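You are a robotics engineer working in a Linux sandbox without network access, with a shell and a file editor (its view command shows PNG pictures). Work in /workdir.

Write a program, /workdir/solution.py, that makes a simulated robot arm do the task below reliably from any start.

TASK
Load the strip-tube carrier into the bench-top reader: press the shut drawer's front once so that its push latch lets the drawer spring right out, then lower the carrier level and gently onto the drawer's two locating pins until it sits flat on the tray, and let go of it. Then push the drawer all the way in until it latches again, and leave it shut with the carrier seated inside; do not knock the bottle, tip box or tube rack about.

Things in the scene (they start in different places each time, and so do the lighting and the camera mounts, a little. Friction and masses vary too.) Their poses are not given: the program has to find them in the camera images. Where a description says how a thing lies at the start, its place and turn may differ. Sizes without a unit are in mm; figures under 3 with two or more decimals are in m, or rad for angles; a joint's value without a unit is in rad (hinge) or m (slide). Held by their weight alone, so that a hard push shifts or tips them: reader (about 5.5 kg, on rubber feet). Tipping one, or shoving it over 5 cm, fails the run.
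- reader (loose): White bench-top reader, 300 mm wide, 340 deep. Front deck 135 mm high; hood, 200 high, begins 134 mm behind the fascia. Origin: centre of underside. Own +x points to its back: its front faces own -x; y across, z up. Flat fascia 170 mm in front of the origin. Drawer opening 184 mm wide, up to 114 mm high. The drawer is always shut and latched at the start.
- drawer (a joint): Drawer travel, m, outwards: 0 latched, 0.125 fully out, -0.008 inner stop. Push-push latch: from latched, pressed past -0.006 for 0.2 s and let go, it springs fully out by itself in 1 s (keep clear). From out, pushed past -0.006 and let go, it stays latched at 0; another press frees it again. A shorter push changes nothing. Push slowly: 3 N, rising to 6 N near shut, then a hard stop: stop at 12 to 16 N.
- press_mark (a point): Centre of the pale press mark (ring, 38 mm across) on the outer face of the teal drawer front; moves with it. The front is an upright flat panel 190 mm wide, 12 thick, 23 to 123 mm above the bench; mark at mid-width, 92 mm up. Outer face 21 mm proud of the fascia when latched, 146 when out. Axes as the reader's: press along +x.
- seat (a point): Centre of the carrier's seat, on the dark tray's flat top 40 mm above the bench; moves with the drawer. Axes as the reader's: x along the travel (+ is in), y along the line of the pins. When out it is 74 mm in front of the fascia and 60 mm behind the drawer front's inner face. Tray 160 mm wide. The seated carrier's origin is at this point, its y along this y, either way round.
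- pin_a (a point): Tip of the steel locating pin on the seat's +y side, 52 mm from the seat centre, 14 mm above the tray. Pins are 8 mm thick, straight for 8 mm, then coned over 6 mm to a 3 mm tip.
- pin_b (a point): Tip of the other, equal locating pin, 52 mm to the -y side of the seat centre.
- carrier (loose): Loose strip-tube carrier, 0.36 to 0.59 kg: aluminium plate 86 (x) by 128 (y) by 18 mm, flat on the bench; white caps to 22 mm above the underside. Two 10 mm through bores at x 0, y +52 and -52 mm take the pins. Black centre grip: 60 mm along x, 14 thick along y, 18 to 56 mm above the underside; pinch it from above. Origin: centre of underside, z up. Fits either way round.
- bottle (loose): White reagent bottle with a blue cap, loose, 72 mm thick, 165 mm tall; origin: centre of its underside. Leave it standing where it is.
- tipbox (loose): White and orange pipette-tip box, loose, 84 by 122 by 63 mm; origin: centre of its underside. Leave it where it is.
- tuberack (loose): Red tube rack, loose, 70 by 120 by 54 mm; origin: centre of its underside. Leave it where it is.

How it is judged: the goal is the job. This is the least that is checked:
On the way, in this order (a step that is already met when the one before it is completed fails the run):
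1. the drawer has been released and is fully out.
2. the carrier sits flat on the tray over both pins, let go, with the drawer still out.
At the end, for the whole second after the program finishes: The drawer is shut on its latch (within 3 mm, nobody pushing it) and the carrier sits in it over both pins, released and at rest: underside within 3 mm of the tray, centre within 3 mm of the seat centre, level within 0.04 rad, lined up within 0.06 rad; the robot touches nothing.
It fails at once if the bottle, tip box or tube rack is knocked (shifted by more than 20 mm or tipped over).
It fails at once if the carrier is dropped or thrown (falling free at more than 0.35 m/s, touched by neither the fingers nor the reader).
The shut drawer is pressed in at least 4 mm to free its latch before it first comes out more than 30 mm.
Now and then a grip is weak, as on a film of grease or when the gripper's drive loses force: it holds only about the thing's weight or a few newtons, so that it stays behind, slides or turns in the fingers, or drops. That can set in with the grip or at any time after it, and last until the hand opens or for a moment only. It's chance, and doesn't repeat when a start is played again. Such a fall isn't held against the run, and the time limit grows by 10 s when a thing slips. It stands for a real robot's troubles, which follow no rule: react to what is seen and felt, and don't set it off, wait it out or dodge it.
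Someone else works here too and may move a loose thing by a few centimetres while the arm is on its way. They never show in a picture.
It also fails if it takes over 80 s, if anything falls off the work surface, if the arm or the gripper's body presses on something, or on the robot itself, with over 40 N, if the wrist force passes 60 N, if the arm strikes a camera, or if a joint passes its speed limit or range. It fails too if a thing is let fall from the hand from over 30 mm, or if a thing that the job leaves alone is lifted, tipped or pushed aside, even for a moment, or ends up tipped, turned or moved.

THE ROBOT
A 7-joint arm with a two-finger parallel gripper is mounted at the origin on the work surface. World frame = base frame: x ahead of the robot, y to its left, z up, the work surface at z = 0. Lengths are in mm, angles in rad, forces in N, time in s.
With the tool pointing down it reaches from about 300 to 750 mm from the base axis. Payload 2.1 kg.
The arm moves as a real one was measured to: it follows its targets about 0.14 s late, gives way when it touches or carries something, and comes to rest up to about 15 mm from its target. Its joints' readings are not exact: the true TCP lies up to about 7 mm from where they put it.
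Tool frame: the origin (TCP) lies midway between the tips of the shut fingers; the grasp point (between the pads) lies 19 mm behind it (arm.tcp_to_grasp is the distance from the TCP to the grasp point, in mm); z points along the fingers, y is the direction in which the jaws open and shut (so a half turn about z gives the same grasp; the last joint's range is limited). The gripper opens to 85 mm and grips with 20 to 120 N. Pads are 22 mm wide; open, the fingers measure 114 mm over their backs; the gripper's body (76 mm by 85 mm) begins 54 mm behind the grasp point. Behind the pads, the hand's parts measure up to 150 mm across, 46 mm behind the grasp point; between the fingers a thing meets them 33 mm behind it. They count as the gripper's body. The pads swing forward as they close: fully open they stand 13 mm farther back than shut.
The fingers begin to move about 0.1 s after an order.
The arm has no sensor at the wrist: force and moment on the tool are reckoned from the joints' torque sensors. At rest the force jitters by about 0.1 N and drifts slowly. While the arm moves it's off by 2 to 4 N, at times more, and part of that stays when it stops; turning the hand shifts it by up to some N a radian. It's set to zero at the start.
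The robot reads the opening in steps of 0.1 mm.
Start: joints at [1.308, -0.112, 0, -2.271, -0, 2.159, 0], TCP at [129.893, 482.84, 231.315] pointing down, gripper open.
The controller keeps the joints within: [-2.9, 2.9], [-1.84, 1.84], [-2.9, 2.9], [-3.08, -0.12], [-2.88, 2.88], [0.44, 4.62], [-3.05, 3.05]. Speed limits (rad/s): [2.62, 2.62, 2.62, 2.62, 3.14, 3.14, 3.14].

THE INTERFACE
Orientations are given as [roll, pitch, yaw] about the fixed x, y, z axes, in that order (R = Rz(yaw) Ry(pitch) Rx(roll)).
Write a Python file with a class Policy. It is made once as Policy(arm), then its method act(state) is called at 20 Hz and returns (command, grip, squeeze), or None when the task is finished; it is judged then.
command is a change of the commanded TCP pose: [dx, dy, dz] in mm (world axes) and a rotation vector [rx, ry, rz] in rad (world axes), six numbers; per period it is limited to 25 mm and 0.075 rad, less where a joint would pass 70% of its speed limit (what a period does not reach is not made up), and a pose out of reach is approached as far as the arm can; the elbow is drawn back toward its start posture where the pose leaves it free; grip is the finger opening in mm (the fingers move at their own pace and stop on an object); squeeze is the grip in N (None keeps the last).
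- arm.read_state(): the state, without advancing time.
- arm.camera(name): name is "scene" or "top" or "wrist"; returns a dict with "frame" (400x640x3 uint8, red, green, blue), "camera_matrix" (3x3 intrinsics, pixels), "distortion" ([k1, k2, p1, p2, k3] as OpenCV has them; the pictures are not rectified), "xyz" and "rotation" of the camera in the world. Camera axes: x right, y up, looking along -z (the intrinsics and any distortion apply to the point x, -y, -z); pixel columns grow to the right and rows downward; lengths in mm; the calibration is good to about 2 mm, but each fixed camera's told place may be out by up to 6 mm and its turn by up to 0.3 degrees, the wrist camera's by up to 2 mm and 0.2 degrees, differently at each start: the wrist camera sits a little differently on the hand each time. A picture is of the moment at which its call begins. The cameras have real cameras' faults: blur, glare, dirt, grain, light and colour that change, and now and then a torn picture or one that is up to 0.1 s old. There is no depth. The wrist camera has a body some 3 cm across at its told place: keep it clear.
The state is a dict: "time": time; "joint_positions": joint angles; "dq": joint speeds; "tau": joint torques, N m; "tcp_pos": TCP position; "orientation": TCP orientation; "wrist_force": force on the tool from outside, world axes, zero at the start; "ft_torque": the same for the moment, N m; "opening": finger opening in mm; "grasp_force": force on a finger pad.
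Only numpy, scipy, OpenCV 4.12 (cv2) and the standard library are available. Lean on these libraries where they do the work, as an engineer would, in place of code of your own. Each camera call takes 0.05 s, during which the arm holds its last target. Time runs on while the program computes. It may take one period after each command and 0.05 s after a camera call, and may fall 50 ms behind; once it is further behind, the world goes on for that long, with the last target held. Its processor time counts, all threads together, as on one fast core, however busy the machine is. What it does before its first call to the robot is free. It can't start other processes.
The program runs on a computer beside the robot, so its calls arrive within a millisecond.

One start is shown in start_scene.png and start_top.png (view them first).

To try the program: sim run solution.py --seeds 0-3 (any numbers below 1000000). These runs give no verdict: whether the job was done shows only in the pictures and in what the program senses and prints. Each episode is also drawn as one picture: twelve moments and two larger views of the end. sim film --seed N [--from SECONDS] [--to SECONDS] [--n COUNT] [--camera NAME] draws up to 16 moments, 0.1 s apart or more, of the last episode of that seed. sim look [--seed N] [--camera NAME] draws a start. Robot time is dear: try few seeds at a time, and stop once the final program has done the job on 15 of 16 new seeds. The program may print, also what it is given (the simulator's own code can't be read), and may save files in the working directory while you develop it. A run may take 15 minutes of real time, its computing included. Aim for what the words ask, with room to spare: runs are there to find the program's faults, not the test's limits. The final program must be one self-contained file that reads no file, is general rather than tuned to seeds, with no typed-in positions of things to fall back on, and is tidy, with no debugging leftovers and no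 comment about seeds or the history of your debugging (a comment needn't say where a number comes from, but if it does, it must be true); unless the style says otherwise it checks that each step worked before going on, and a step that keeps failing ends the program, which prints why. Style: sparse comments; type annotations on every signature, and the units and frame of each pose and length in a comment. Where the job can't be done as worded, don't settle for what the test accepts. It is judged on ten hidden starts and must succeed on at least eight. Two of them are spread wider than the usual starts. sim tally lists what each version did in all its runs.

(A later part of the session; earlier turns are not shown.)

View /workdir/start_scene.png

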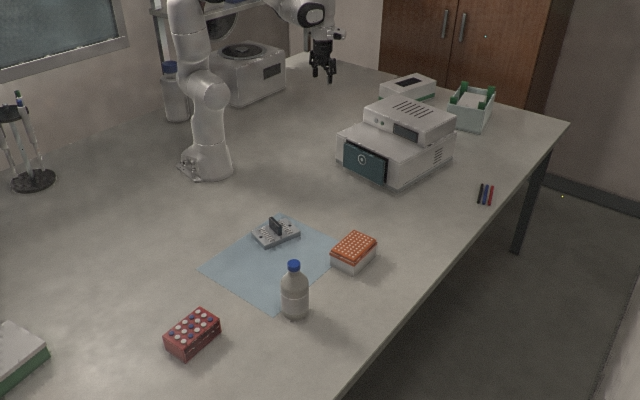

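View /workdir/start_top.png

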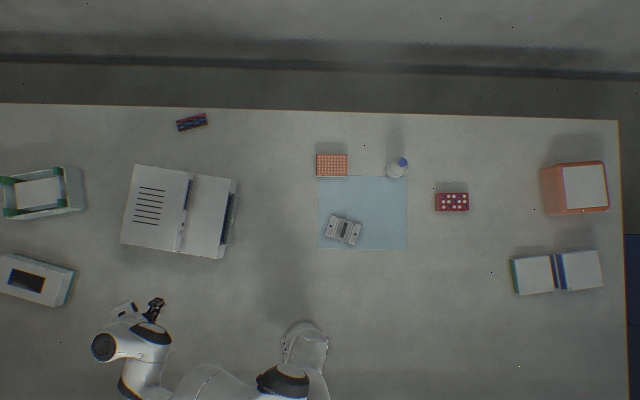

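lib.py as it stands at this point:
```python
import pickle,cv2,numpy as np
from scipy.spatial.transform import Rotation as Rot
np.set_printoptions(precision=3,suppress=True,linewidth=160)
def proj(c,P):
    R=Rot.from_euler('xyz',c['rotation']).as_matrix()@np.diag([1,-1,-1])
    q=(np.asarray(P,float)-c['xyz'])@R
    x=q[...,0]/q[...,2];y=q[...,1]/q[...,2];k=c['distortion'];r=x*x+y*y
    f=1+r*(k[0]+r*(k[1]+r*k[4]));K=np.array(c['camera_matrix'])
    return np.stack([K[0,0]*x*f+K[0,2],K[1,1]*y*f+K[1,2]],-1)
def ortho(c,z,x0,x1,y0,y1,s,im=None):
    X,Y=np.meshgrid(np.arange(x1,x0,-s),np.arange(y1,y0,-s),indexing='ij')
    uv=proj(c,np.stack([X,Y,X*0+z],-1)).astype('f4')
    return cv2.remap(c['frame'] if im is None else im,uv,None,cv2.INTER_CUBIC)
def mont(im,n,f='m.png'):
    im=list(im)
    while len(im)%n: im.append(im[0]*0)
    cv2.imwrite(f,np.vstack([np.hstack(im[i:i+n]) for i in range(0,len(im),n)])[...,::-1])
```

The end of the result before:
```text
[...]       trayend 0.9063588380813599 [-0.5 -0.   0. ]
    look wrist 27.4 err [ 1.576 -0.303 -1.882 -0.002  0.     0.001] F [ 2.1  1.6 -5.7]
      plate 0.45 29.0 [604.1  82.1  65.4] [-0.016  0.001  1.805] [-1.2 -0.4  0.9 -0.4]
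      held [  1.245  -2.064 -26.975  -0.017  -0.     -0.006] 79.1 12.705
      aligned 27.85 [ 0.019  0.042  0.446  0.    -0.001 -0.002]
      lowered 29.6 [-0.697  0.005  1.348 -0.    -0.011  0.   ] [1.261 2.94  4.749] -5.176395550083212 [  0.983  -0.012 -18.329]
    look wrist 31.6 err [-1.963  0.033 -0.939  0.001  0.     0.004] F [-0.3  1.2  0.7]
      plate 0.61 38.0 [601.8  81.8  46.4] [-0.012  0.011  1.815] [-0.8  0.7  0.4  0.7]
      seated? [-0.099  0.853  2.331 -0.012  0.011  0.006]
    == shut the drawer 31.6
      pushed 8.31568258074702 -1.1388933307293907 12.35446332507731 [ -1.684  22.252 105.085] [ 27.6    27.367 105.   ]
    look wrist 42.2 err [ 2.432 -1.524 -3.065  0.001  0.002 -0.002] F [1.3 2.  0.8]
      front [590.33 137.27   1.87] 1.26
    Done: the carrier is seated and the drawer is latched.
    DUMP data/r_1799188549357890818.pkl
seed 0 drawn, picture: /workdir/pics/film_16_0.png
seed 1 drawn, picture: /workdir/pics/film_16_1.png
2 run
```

View /workdir/pics/film_16_0.png

View /workdir/pics/film_16_1.png

```bash
cd /workdir; ls . data; cat > show.py <<'E'
from lib import *
import sys
L,S=pickle.load(open(f'data/run_{sys.argv[1]}.pkl','rb'))
a,b=(float(sys.argv[2]),float(sys.argv[3])) if len(sys.argv)>2 else (1,99)
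mont([cv2.putText(p[len(p)//2]['frame'].copy(),f'{t:.1f}',(5,25),0,.8,(255,0,0),2) for t,c,p in S if a<=t<=b],3)
E
python3 show.py 1
```

View /workdir/m.png

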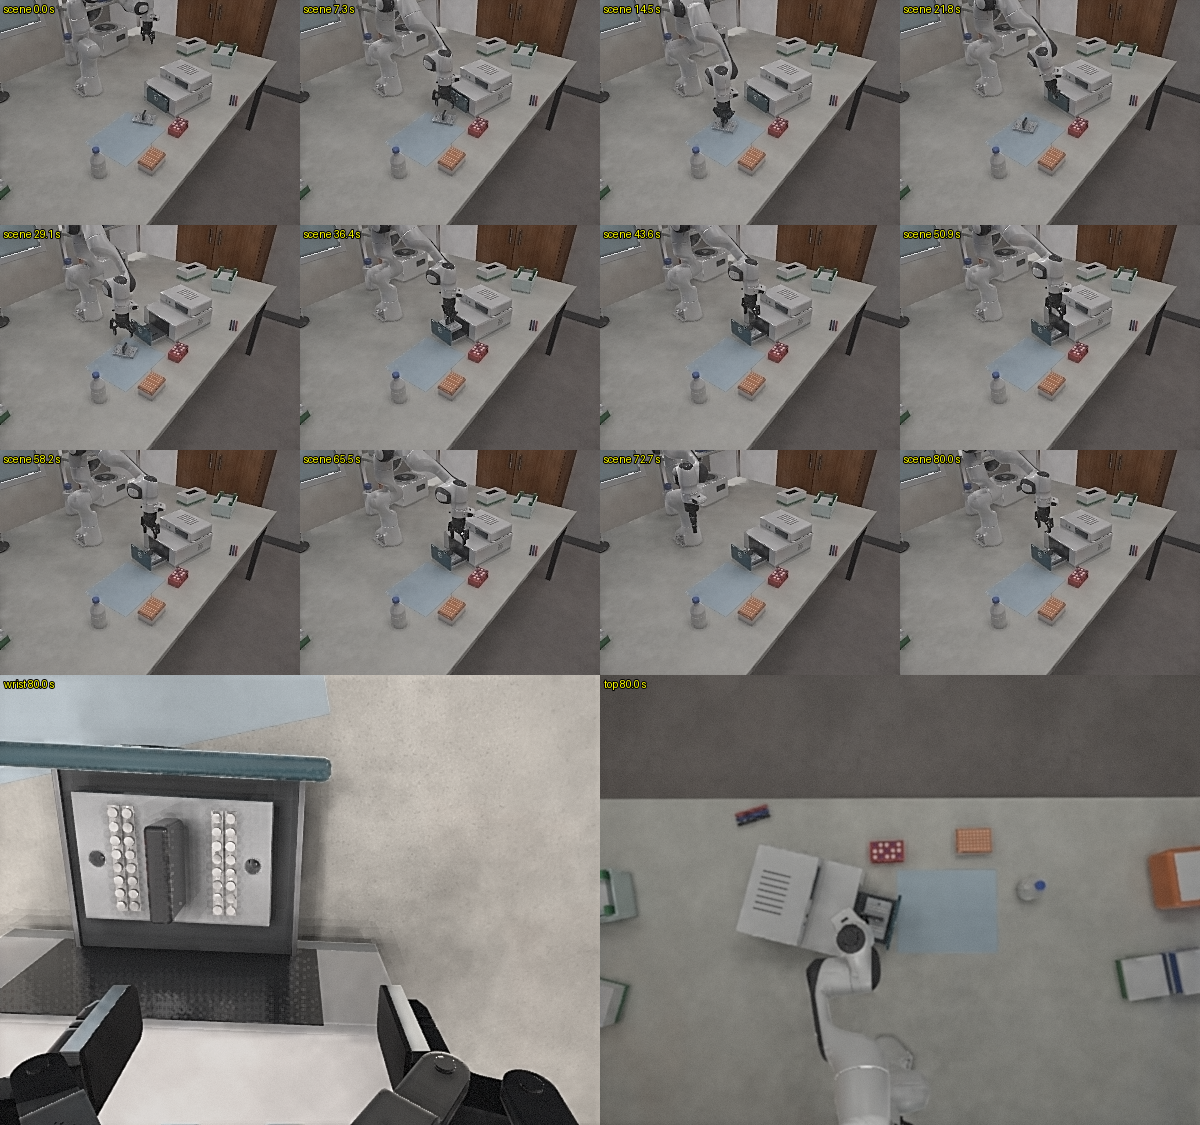

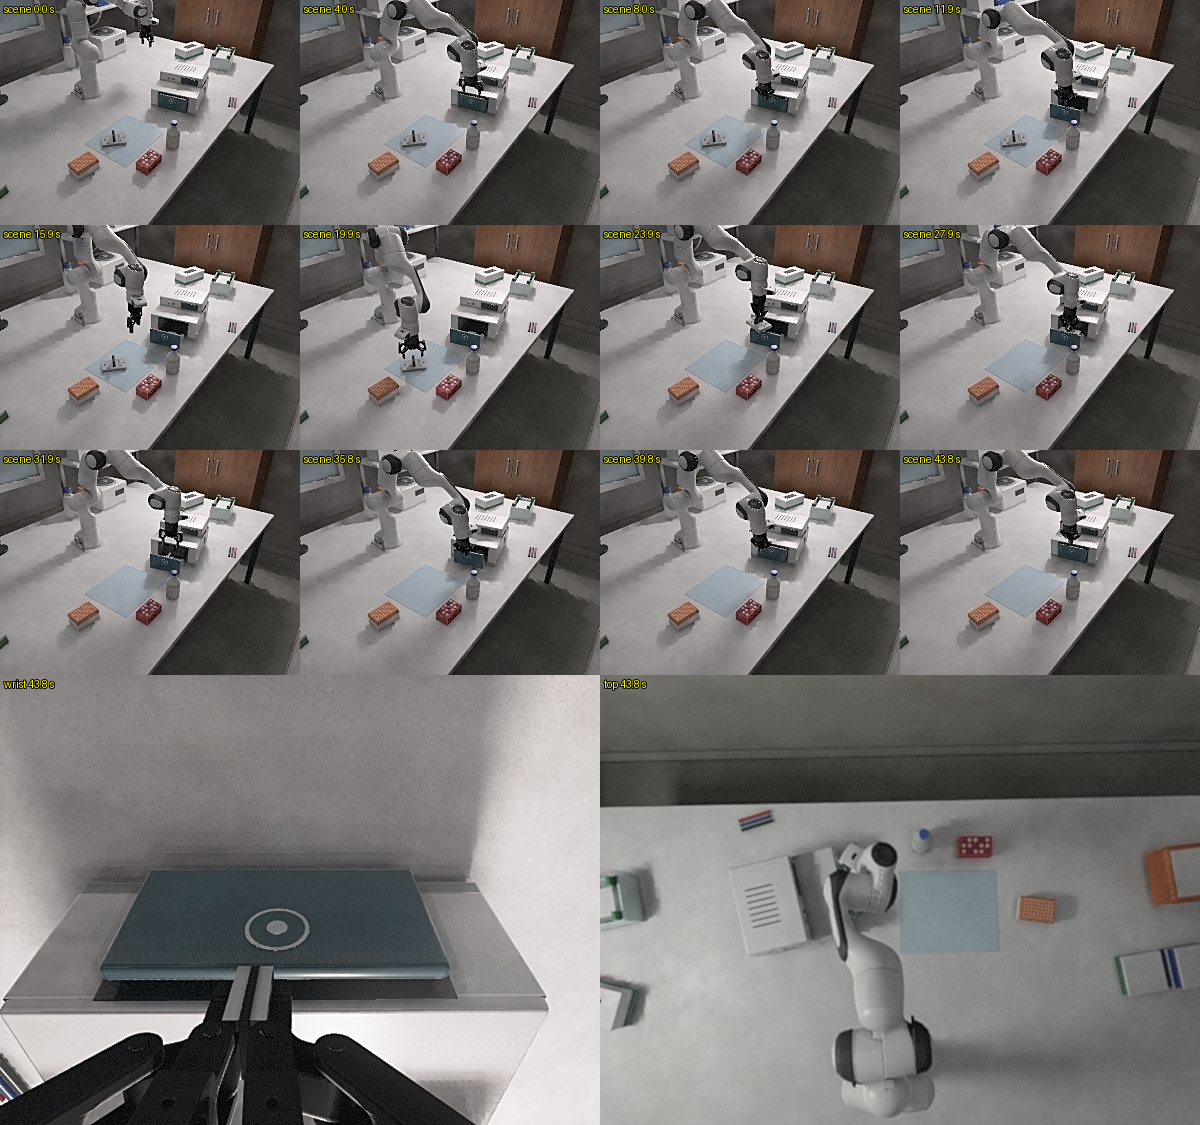

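```text
.:
a_geo.py
a_old.py
b_front.py
build.sh
c_pol.py
data
dev.py
go.sh
lib.py
m.png
m2.png
p0.log
p0.py
p1.py
pb.py
pics
run_0-1.log
solution.py
start_scene.png
start_top.png
t1.py
t2.py

data:
p1_3.pkl
p1_9.pkl
run_1.pkl
start_0.pkl
start_1.pkl
start_10.pkl
start_11.pkl
start_2.pkl
start_3.pkl
start_4.pkl
start_5.pkl
start_6.pkl
start_7.pkl
start_8.pkl
start_9.pkl
```

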